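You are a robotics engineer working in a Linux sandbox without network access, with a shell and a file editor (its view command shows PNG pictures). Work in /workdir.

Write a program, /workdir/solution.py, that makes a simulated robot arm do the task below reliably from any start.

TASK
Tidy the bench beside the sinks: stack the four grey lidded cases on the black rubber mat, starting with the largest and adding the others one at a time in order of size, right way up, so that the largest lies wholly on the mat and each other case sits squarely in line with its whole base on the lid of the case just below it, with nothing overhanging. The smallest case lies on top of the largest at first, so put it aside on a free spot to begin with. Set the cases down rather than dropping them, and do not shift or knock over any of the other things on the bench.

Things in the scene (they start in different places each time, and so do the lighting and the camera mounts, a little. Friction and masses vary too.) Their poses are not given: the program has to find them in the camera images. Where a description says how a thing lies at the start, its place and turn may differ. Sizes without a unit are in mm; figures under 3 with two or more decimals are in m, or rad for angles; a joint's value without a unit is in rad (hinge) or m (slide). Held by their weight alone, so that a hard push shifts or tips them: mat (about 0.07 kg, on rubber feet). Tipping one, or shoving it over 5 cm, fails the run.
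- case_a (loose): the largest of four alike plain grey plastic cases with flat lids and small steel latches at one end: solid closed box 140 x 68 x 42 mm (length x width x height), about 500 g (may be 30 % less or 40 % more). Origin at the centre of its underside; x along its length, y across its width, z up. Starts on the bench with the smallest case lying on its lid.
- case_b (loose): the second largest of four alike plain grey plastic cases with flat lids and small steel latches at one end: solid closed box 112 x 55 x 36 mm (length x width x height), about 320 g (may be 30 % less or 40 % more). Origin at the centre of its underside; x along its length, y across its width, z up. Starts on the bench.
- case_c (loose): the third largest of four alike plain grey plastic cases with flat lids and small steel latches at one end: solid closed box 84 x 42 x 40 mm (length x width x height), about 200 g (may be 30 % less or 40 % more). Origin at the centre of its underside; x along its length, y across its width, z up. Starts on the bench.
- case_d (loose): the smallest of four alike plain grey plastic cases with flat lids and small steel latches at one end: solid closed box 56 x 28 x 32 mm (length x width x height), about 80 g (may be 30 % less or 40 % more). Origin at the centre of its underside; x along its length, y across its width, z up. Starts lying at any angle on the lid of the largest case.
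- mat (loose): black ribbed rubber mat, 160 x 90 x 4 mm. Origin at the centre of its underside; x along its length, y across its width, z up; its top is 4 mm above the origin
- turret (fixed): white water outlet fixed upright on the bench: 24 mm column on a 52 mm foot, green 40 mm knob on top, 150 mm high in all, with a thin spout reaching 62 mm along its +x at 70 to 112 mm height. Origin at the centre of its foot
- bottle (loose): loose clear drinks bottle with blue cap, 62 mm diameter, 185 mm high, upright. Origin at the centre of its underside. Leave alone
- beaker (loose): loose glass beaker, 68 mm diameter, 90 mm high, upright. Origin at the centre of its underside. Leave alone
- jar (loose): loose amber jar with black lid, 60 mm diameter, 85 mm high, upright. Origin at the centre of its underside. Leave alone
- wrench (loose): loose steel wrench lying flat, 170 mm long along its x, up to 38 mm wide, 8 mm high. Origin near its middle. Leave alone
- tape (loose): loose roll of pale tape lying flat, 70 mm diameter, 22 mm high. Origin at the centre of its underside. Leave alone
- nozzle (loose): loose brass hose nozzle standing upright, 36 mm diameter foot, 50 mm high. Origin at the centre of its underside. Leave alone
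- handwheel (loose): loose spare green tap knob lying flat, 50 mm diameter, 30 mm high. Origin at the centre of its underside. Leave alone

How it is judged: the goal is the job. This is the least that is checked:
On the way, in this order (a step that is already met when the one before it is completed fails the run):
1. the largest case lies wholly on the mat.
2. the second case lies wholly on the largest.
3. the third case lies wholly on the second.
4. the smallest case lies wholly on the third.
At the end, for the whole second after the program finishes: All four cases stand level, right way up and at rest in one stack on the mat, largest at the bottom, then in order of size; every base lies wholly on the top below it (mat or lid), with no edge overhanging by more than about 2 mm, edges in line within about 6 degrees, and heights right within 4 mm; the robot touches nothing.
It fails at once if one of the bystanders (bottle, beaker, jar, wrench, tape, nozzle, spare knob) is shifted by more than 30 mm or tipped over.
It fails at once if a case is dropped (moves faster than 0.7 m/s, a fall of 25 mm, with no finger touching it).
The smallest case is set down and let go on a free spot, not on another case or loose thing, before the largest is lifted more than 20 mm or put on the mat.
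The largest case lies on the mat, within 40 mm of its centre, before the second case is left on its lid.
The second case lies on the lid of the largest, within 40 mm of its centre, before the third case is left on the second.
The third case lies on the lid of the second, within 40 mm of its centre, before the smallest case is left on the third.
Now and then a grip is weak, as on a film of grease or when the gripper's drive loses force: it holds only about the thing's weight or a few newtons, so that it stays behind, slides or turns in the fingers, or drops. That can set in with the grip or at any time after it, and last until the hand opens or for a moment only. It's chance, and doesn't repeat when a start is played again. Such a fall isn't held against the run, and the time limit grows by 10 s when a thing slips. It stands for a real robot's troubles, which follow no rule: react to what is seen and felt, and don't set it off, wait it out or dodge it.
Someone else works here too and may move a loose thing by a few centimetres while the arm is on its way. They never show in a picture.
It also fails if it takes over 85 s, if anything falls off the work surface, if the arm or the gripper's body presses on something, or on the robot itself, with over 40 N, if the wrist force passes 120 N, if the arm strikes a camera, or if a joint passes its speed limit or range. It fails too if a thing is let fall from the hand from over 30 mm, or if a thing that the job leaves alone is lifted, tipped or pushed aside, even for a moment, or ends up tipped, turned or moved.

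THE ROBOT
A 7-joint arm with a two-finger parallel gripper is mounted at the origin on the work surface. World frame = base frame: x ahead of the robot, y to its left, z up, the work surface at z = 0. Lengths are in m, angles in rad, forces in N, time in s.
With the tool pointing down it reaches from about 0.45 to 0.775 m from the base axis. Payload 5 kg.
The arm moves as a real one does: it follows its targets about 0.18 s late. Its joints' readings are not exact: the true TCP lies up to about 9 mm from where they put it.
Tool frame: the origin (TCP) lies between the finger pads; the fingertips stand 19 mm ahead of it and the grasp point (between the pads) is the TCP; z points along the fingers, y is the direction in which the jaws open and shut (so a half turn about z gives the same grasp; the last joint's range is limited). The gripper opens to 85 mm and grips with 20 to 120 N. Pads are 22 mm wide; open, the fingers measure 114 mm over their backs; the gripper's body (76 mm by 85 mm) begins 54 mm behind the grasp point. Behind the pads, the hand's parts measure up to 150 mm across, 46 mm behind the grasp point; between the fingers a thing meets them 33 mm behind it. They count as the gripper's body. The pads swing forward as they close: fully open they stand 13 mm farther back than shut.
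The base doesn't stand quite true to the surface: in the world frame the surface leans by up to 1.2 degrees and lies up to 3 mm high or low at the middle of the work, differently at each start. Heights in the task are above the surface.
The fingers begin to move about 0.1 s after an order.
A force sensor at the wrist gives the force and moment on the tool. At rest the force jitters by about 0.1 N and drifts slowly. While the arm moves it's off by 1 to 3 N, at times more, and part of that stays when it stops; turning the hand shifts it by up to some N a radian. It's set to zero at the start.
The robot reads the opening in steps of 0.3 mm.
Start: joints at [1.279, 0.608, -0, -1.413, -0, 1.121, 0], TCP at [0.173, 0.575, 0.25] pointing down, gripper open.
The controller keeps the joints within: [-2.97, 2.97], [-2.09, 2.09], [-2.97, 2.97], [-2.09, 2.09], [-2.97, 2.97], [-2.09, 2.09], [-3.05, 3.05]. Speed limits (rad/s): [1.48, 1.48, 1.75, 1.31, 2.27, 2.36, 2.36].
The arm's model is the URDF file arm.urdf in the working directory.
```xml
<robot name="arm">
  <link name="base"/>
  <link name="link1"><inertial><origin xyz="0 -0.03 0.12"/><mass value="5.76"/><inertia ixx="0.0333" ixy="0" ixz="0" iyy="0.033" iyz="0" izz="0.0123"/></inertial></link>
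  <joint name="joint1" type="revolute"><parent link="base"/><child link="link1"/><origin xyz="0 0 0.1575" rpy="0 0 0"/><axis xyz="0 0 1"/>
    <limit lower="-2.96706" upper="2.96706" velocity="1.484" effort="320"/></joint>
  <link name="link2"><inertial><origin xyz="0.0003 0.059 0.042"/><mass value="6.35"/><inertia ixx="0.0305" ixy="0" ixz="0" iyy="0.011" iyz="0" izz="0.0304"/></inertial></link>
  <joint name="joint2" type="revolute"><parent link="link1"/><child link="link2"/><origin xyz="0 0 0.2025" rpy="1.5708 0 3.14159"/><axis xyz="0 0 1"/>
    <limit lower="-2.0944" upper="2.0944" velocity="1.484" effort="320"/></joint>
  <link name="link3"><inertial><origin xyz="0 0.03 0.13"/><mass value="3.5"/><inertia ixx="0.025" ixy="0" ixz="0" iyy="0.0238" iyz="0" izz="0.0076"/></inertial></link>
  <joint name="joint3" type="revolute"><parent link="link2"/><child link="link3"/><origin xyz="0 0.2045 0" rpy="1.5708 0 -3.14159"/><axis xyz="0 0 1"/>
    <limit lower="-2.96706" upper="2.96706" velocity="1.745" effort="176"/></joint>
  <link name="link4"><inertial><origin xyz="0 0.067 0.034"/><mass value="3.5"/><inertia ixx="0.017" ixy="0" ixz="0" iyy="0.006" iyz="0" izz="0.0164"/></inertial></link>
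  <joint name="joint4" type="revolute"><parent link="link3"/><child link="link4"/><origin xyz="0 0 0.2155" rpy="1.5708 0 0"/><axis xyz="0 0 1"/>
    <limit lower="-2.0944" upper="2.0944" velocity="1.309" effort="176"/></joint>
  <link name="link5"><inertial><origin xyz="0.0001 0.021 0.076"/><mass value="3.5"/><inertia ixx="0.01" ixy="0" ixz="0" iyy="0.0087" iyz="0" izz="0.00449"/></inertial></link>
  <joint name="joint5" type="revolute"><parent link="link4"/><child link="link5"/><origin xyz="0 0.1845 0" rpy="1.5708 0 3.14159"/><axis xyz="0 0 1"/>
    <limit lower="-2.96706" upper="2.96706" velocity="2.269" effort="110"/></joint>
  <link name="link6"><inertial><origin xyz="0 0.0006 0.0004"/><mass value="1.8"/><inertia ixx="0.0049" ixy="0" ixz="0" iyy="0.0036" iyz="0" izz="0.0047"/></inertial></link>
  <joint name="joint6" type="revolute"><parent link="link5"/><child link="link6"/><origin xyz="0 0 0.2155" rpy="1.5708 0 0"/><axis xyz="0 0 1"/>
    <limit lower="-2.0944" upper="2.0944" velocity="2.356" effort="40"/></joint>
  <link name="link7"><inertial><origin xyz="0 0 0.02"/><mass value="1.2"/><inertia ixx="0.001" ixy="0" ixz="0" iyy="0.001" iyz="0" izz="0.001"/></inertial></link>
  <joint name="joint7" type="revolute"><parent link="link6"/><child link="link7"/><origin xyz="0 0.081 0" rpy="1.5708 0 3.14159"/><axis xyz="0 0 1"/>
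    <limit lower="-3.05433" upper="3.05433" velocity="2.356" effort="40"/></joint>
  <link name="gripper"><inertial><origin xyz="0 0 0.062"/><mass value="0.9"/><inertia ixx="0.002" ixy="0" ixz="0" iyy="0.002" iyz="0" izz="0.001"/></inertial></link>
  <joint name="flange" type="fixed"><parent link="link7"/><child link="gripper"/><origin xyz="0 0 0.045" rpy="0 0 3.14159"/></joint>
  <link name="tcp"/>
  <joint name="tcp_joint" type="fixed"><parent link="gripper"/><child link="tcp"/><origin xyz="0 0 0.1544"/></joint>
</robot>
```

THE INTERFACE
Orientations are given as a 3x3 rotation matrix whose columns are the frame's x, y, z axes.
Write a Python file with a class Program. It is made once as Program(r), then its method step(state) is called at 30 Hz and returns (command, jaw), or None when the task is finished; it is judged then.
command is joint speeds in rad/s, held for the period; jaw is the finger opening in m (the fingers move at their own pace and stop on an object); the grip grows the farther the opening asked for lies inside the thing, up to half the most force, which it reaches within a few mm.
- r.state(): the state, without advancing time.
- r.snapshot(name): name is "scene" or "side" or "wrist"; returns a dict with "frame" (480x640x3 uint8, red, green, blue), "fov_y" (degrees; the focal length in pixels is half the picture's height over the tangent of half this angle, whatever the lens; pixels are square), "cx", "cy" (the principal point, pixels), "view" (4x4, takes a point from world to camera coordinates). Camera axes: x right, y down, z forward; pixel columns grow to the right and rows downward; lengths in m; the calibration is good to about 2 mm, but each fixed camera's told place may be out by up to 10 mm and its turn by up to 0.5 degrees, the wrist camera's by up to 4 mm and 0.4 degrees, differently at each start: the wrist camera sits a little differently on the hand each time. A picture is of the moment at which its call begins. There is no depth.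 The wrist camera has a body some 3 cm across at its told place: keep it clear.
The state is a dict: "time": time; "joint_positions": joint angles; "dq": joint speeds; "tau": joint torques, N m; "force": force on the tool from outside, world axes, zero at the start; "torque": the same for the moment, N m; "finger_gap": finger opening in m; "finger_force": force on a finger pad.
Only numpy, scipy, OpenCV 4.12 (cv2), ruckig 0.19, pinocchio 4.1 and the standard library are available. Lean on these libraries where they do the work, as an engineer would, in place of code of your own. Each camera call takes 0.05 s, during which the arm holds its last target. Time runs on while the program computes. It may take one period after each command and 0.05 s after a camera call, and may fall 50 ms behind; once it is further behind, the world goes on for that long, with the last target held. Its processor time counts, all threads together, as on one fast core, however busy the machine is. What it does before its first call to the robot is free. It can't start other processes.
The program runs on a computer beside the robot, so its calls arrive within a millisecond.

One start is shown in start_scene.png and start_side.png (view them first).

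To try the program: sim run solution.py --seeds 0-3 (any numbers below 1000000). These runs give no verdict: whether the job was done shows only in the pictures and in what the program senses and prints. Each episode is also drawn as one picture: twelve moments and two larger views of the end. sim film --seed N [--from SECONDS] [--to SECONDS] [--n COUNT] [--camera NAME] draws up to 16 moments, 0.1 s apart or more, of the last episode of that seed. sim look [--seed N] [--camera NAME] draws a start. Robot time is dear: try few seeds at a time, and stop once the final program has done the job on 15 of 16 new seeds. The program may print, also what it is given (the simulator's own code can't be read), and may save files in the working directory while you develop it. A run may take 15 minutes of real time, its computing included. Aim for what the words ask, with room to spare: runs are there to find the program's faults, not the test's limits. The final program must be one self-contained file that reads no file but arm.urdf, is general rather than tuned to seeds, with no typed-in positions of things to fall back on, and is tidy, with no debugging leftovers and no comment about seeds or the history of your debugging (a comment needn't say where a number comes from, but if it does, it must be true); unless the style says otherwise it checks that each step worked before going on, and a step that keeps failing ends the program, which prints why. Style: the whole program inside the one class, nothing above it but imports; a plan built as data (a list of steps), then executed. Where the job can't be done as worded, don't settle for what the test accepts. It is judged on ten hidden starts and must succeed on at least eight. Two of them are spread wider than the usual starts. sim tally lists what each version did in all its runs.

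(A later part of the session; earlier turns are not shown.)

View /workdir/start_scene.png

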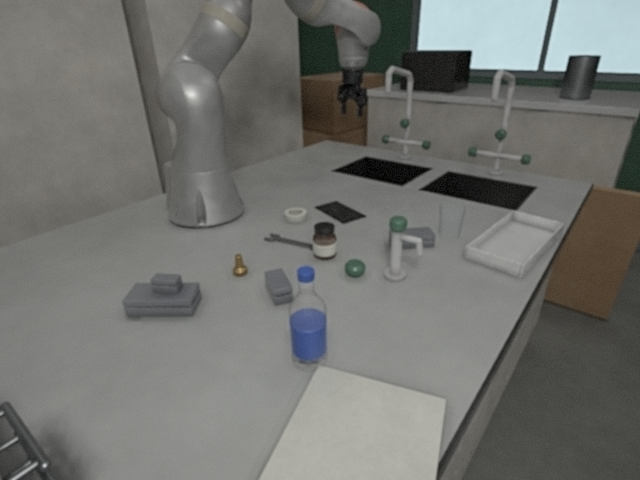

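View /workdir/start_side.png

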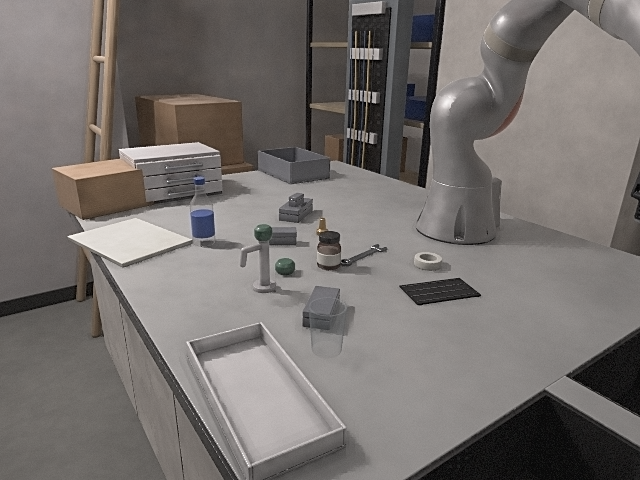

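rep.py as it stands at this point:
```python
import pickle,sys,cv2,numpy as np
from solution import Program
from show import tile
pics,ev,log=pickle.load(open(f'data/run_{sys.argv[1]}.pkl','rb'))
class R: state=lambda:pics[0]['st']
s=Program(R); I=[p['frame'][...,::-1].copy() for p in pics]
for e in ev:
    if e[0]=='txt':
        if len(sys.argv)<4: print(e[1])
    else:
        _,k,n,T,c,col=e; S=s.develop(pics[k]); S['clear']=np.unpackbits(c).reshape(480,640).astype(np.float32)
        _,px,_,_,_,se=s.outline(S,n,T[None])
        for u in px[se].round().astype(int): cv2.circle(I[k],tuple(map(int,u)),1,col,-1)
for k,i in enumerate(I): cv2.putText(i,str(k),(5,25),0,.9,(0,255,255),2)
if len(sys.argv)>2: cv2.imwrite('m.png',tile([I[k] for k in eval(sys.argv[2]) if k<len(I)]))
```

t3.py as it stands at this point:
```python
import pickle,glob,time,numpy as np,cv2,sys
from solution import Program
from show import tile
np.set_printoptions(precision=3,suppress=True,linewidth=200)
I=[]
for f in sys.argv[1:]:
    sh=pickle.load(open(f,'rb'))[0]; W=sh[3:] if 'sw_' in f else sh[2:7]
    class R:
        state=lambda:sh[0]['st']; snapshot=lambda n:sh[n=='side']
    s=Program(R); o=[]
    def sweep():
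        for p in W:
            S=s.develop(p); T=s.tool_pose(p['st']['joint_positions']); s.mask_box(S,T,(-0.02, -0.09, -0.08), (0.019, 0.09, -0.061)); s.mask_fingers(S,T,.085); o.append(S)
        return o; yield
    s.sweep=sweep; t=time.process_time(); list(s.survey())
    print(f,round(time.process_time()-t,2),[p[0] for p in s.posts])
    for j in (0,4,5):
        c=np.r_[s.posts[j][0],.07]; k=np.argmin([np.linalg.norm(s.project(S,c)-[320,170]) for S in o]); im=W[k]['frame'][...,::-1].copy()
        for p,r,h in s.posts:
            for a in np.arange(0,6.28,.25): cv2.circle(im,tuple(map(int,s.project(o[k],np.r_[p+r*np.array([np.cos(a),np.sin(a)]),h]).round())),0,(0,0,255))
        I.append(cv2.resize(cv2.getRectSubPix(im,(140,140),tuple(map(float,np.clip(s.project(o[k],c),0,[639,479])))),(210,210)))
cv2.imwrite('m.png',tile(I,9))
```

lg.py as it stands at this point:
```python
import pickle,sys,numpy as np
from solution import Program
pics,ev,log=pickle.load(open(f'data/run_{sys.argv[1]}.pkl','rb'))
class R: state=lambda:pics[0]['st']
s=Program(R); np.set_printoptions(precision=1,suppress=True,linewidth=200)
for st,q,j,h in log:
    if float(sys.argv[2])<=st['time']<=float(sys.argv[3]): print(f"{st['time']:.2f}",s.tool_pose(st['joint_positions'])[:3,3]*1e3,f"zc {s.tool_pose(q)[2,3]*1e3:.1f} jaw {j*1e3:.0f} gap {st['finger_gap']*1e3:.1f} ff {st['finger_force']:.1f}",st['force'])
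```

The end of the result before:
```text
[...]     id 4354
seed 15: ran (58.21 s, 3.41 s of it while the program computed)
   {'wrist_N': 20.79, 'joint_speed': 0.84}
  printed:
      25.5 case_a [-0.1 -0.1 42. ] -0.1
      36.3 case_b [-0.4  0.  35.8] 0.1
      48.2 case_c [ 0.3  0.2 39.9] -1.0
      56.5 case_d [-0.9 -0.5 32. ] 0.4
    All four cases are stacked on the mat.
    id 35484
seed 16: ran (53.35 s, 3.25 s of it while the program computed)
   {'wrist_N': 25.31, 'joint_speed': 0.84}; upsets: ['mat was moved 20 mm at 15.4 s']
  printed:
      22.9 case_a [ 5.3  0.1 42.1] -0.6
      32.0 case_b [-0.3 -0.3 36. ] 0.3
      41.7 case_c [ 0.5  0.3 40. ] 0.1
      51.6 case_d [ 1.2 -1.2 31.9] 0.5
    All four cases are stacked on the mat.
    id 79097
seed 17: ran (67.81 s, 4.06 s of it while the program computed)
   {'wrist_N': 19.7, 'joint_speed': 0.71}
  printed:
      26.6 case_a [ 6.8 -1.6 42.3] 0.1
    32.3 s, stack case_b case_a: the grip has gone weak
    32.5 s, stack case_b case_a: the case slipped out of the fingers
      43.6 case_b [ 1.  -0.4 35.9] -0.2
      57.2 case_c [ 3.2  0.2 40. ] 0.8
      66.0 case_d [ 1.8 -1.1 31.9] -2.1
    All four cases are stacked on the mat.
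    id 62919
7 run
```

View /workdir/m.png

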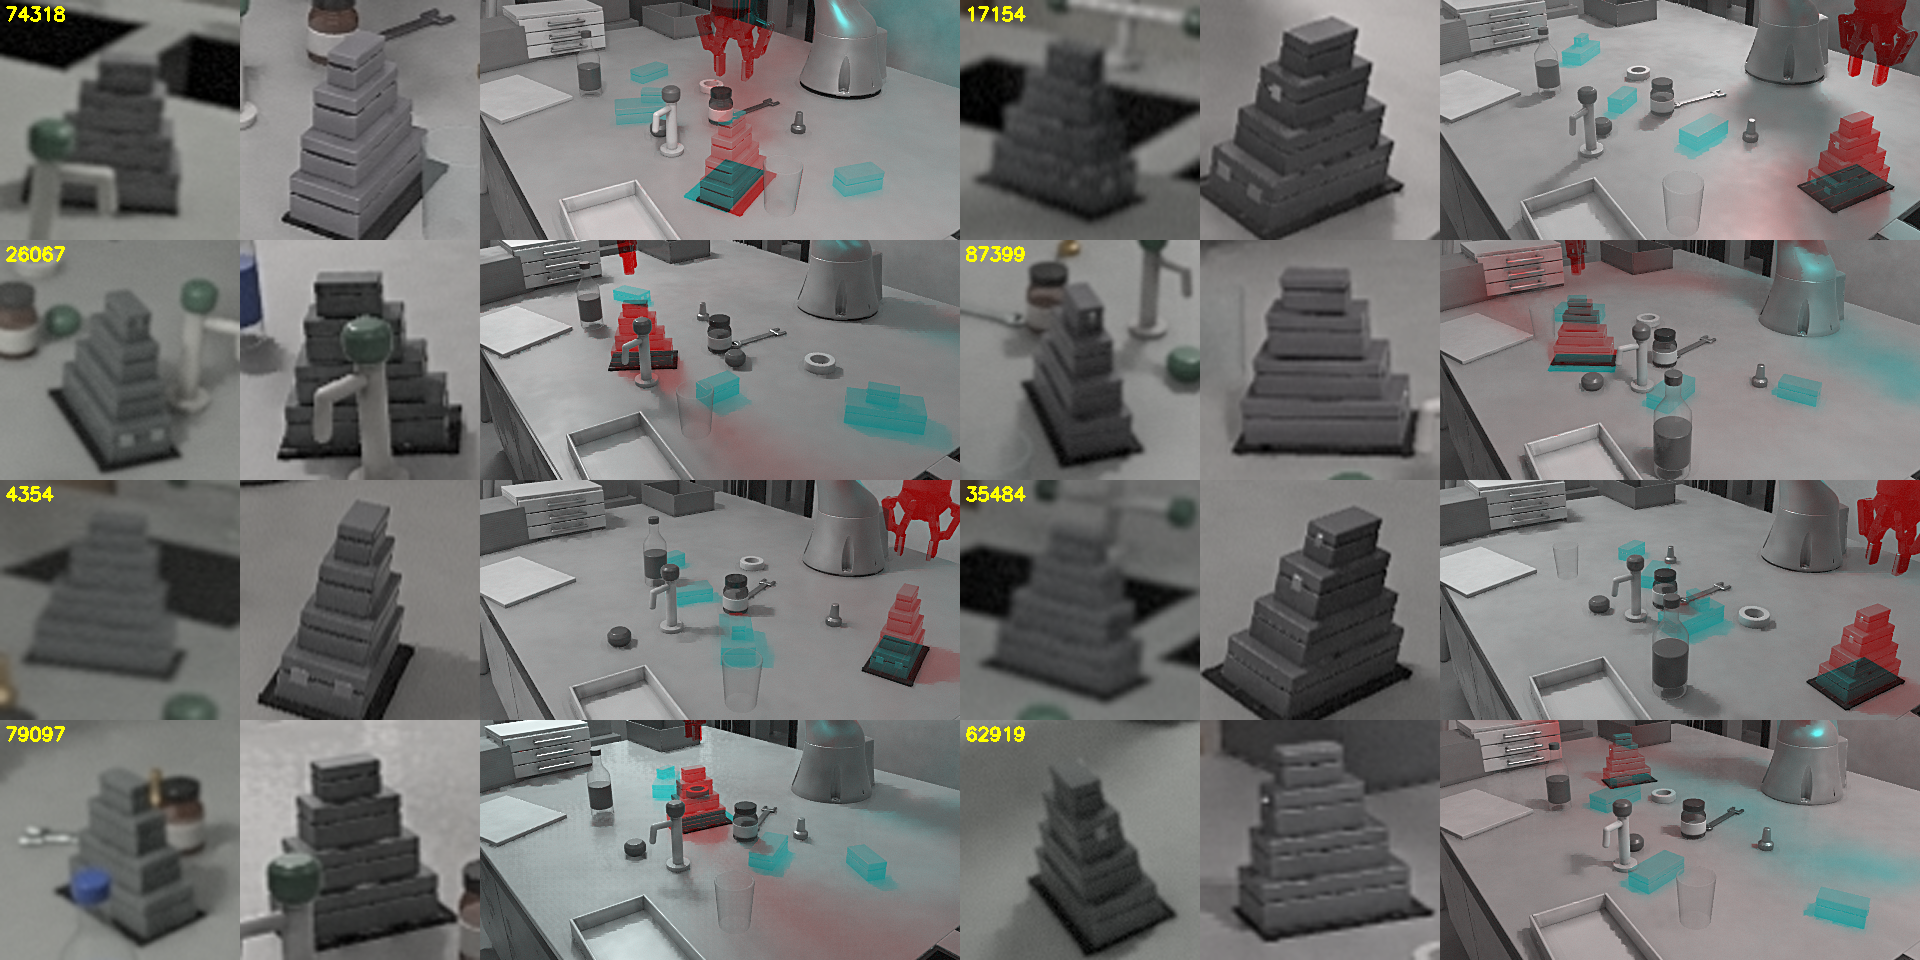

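```bash
cd /workdir; python3 rep.py 79097 | cut -c1-130 | sed -n 7,18p; python3 rep.py 62919 "range(10,19)" | cut -c1-130| sed -n 7,32p; for f in 17154 26067 87399 4354 35484 79097 62919; do python3 rep.py $f | grep -E "release|MISS" | sed 's/.*release case_//; s/\[.*\]//' | tr '\n' '|'; echo; done; cp m.png m2.png; python3 t3.py data/run_{17154,26067,87399,4354,35484,79097,62919}.pkl >/dev/null; python3 lg.py 62919 32.1 32.7
```

View /workdir/m2.png

View /workdir/m.png

```text
15.6 #10 pile case_a 0.81 [ 389.3 -336.    52.1] d [ 0.5 -0.7  1.7] 0.1
19.2 #11    grip 0.59 [-43.8   0.1 -16.3] [-0.  0. -0.] gap 67.1 F 68
19.2 #11 pile mat 0.74 [471.7 -61.3   8.9] d [22.2 -1.4  0.8] -0.3
20.6 #12    grip 0.65 [-44.7   0.4 -14.5] [-0.   0.  -0.1] gap 67.1 F 68
20.6 #12 pile mat 0.75 [468.7 -61.    8.9] d [-3.  -0.5  0.1] 0.3
21.9 #12 release case_a [474.2 -62.1  51.3] z err 0.4 Fz 11 clear 9
22.9 #13 pile case_a 0.79 [474.9 -61.5  51.2] d [0.6 0.7 0.1] -0.3
22.9 #13 top  case_a 0.70 [474.7 -61.5  51.3] d [0.4 0.7 0.2] -0.5
22.9 #13 pile mat 0.87 [469.5 -60.5   9.2] d [ 0. -0.  0.] 0.1
24.5 #14 pile case_b 0.83 [462.  192.7  37. ] d [-0.1 -1.4  1.4] 0.1
28.5 #15    grip 0.75 [-20.7   0.2 -11.5] [-0.   0.  -0.1] gap 54.0 F 63
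28.5 #15 pile case_a 0.72 [476.2 -61.7  51.5] d [1.5 0.1 0.1] 0.0
17.1 #10 pile case_a 0.82 [ 506.  -250.2   38.8] d [-1.7  2.7 -0.3] -0.8
21.4 #11    grip 0.69 [-43.1  -0.1 -19.1] [ 0.  -3.7 -0.1] gap 67.1 F 73
21.4 #11 pile mat 0.85 [ 376.2 -398.2    1.5] d [ 1.9 -1.1  1.4] 0.2
22.7 #12    grip 0.69 [-43.5  -0.6 -18.1] [ 0.  -3.7 -0.1] gap 67.1 F 73
22.7 #12 pile mat 0.76 [ 375.1 -396.     1.7] d [-1.5  1.9  0.2] -0.3
25.7 #12 release case_a [ 379.7 -397.9   44.3] z err 0.6 Fz 13 clear -8
26.6 #13 pile case_a 0.67 [ 379.5 -398.5   44. ] d [-0.  -0.6 -0. ] 0.0
26.6 #13 top  case_a 0.69 [ 381.2 -399.3   44.1] d [ 1.8 -1.   0.1] 0.1
26.6 #13 pile mat 0.80 [ 374.9 -396.4    1.9] d [-0.1  0.2 -0.1] 0.2
29.0 #14 pile case_b 0.89 [649.4 163.4  41.2] d [-3.7  0.4  0.5] 1.2
33.2 #15 pile case_b 0.84 [658.8 165.   41.6] d [ 9.5 -0.6  0.3] -0.7
40.0 #16    grip 0.68 [-32.4  -0.8 -11.8] [ 0. -0.  0.] gap 54.0 F 63
40.0 #16 pile case_a 0.77 [ 382.  -400.4   44.3] d [ 1.  -0.9  0.1] 0.1
41.1 #17    grip 0.67 [-32.4  -0.8 -11.4] [ 0.  -0.   0.1] gap 54.0 F 63
41.1 #17 pile case_a 0.70 [ 381.2 -399.3   44.3] d [-1.   0.9  0. ] -0.5
42.7 #17 release case_b [ 381.6 -399.8   79.5] z err -0.8 Fz 4 clear 9
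43.6 #18 pile case_b 0.79 [ 382.1 -400.5   80. ] d [ 0.6 -0.5  0. ] 0.3
43.6 #18 top  case_b 0.71 [ 382.5 -400.4   79.9] d [ 0.9 -0.4  0. ] -0.3
43.6 #18 pile case_a 0.76 [ 381.5 -399.8   44.1] d [-0.1  0.   0.1] 0.1
46.4 #19 pile case_c 0.74 [462.6 462.3  41.9] d [-4.8  6.3  0.8] -0.0
52.5 #20    grip 0.38 [  0.   -0.6 -11.2] [ 0. -0.  0.] gap 41.5 F 60
52.5 #20 pile case_b 0.72 [ 383.2 -401.8   80.1] d [ 1.  -1.2  0.1] 0.2
53.4 #21    grip 0.36 [  0.   -0.6 -11.2] [ 0. -0.  0.] gap 41.5 F 60
53.4 #21 pile case_b 0.69 [ 382.9 -401.3   80.1] d [-0.4  0.4  0. ] -0.4
56.3 #21 release case_c [ 383.1 -401.5  110.7] z err -9.4 Fz 14 clear -22
57.2 #22 pile case_c 0.67 [ 383.2 -401.3  118.3] d [0.  0.2 0.2] 0.1
d  z err 0.9 Fz 23 clear 33|a  z err -0.9 Fz 5 clear 51|b  z err 1.1 Fz 14 clear 45|c  z err 1.1 Fz 9 clear 43|d  z err -2.7 Fz 12 clear 463|
d  z err 3.1 Fz 15 clear 89|a  z err 3.3 Fz 4 clear 20|b  z err 1.1 Fz 12 clear 11|c  z err -0.2 Fz 16 clear 6|d  z err -3.3 Fz 11 clear 23|
d  z err 2.4 Fz 30 clear 254|a  z err -0.4 Fz 15 clear 99|b  z err -1.3 Fz 11 clear 73|c  z err -3.4 Fz 11 clear 112|d  z err 2.5 Fz 17 clear 148|
d  z err -9.3 Fz 21 clear 67|a  z err 2.5 Fz 4 clear 15|b  z err -8.5 Fz 27 clear 29|b  z err -3.6 Fz 20 clear 25|c  z err -1.2 Fz 21 clear 32|d  z err -2.8 Fz 12 clear 394|
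d  z err 2.7 Fz 21 clear 63|a  z err -0.2 Fz 2 clear 170|b  z err 0.7 Fz 7 clear 200|c  z err -2.8 Fz 7 clear 253|d  z err 2.6 Fz 8 clear 268|
d  z err 2.5 Fz 25 clear 340|a  z err 0.4 Fz 11 clear 9|b  z err 2.2 Fz 18 clear 13|c  z err -0.7 Fz 13 clear 140|d  z err -0.9 Fz 24 clear 156|
d  z err 1.2 Fz 16 clear 69|a  z err 0.6 Fz 13 clear -8|b  z err -0.8 Fz 4 clear 9|c  z err -9.4 Fz 14 clear -22|d  z err -0.6 Fz 19 clear 199|
32.11 [681.4 171.   33.3] zc 45.6 jaw 45 gap 54.0 ff 63.4 [-0.3 -0.5 -3.1]
32.14 [681.3 171.   34.8] zc 51.4 jaw 45 gap 54.0 ff 63.4 [ 0.2 -0.4 -3.5]
32.17 [681.3 171.   37. ] zc 58.1 jaw 45 gap 54.0 ff 63.4 [ 0.1 -0.4 -4.1]
32.21 [681.3 171.   40. ] zc 65.9 jaw 45 gap 54.0 ff 63.4 [ 0.9 -0.1 -3.8]
32.24 [681.3 171.   44. ] zc 74.6 jaw 45 gap 54.0 ff 63.6 [ 0.7  0.3 -2.9]
32.27 [681.3 171.   48.8] zc 84.4 jaw 45 gap 54.0 ff 60.6 [ 0.5 -0.2 -4.3]
32.31 [681.3 171.   54.6] zc 95.1 jaw 45 gap 54.6 ff 34.9 [ 1.1  1.5 -4.7]
32.34 [681.4 171.1  61.3] zc 106.9 jaw 45 gap 54.6 ff 21.2 [ 0.1  0.7 -3.9]
32.38 [681.4 171.   69. ] zc 84.1 jaw 45 gap 54.6 ff 18.8 [-0.5  0.3 -3.3]
32.41 [681.7 171.1  76.7] zc 61.3 jaw 45 gap 54.6 ff 15.7 [-0.6  0.   6.7]
32.44 [682.4 171.3  81.2] zc 61.2 jaw 45 gap 54.6 ff 12.9 [ 1.1  0.9 11.1]
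32.48 [682.8 171.3  80.3] zc 60.4 jaw 45 gap 54.6 ff 11.3 [1.6 0.5 6. ]
32.51 [682.5 171.3  76.7] zc 58.7 jaw 45 gap 54.6 ff 7.5 [-1.3 -0.   0.6]
32.54 [682.1 171.2  72.5] zc 56.4 jaw 45 gap 50.9 ff 0.0 [-0.3  0.9 -1. ]
32.58 [681.7 171.1  68.9] zc 56.7 jaw 85 gap 46.1 ff 0.0 [-0.4 -0.5 -0.3]
32.61 [681.6 171.1  65.7] zc 58.5 jaw 85 gap 45.1 ff 0.0 [-0.4 -0.  -0.5]
32.64 [681.5 171.1  63.2] zc 62.8 jaw 85 gap 45.1 ff 0.0 [-0.5  1.1 -0.8]
32.67 [681.3 171.   61.6] zc 69.5 jaw 85 gap 48.5 ff 0.5 [ 0.3 -0.2 -1.1]
```

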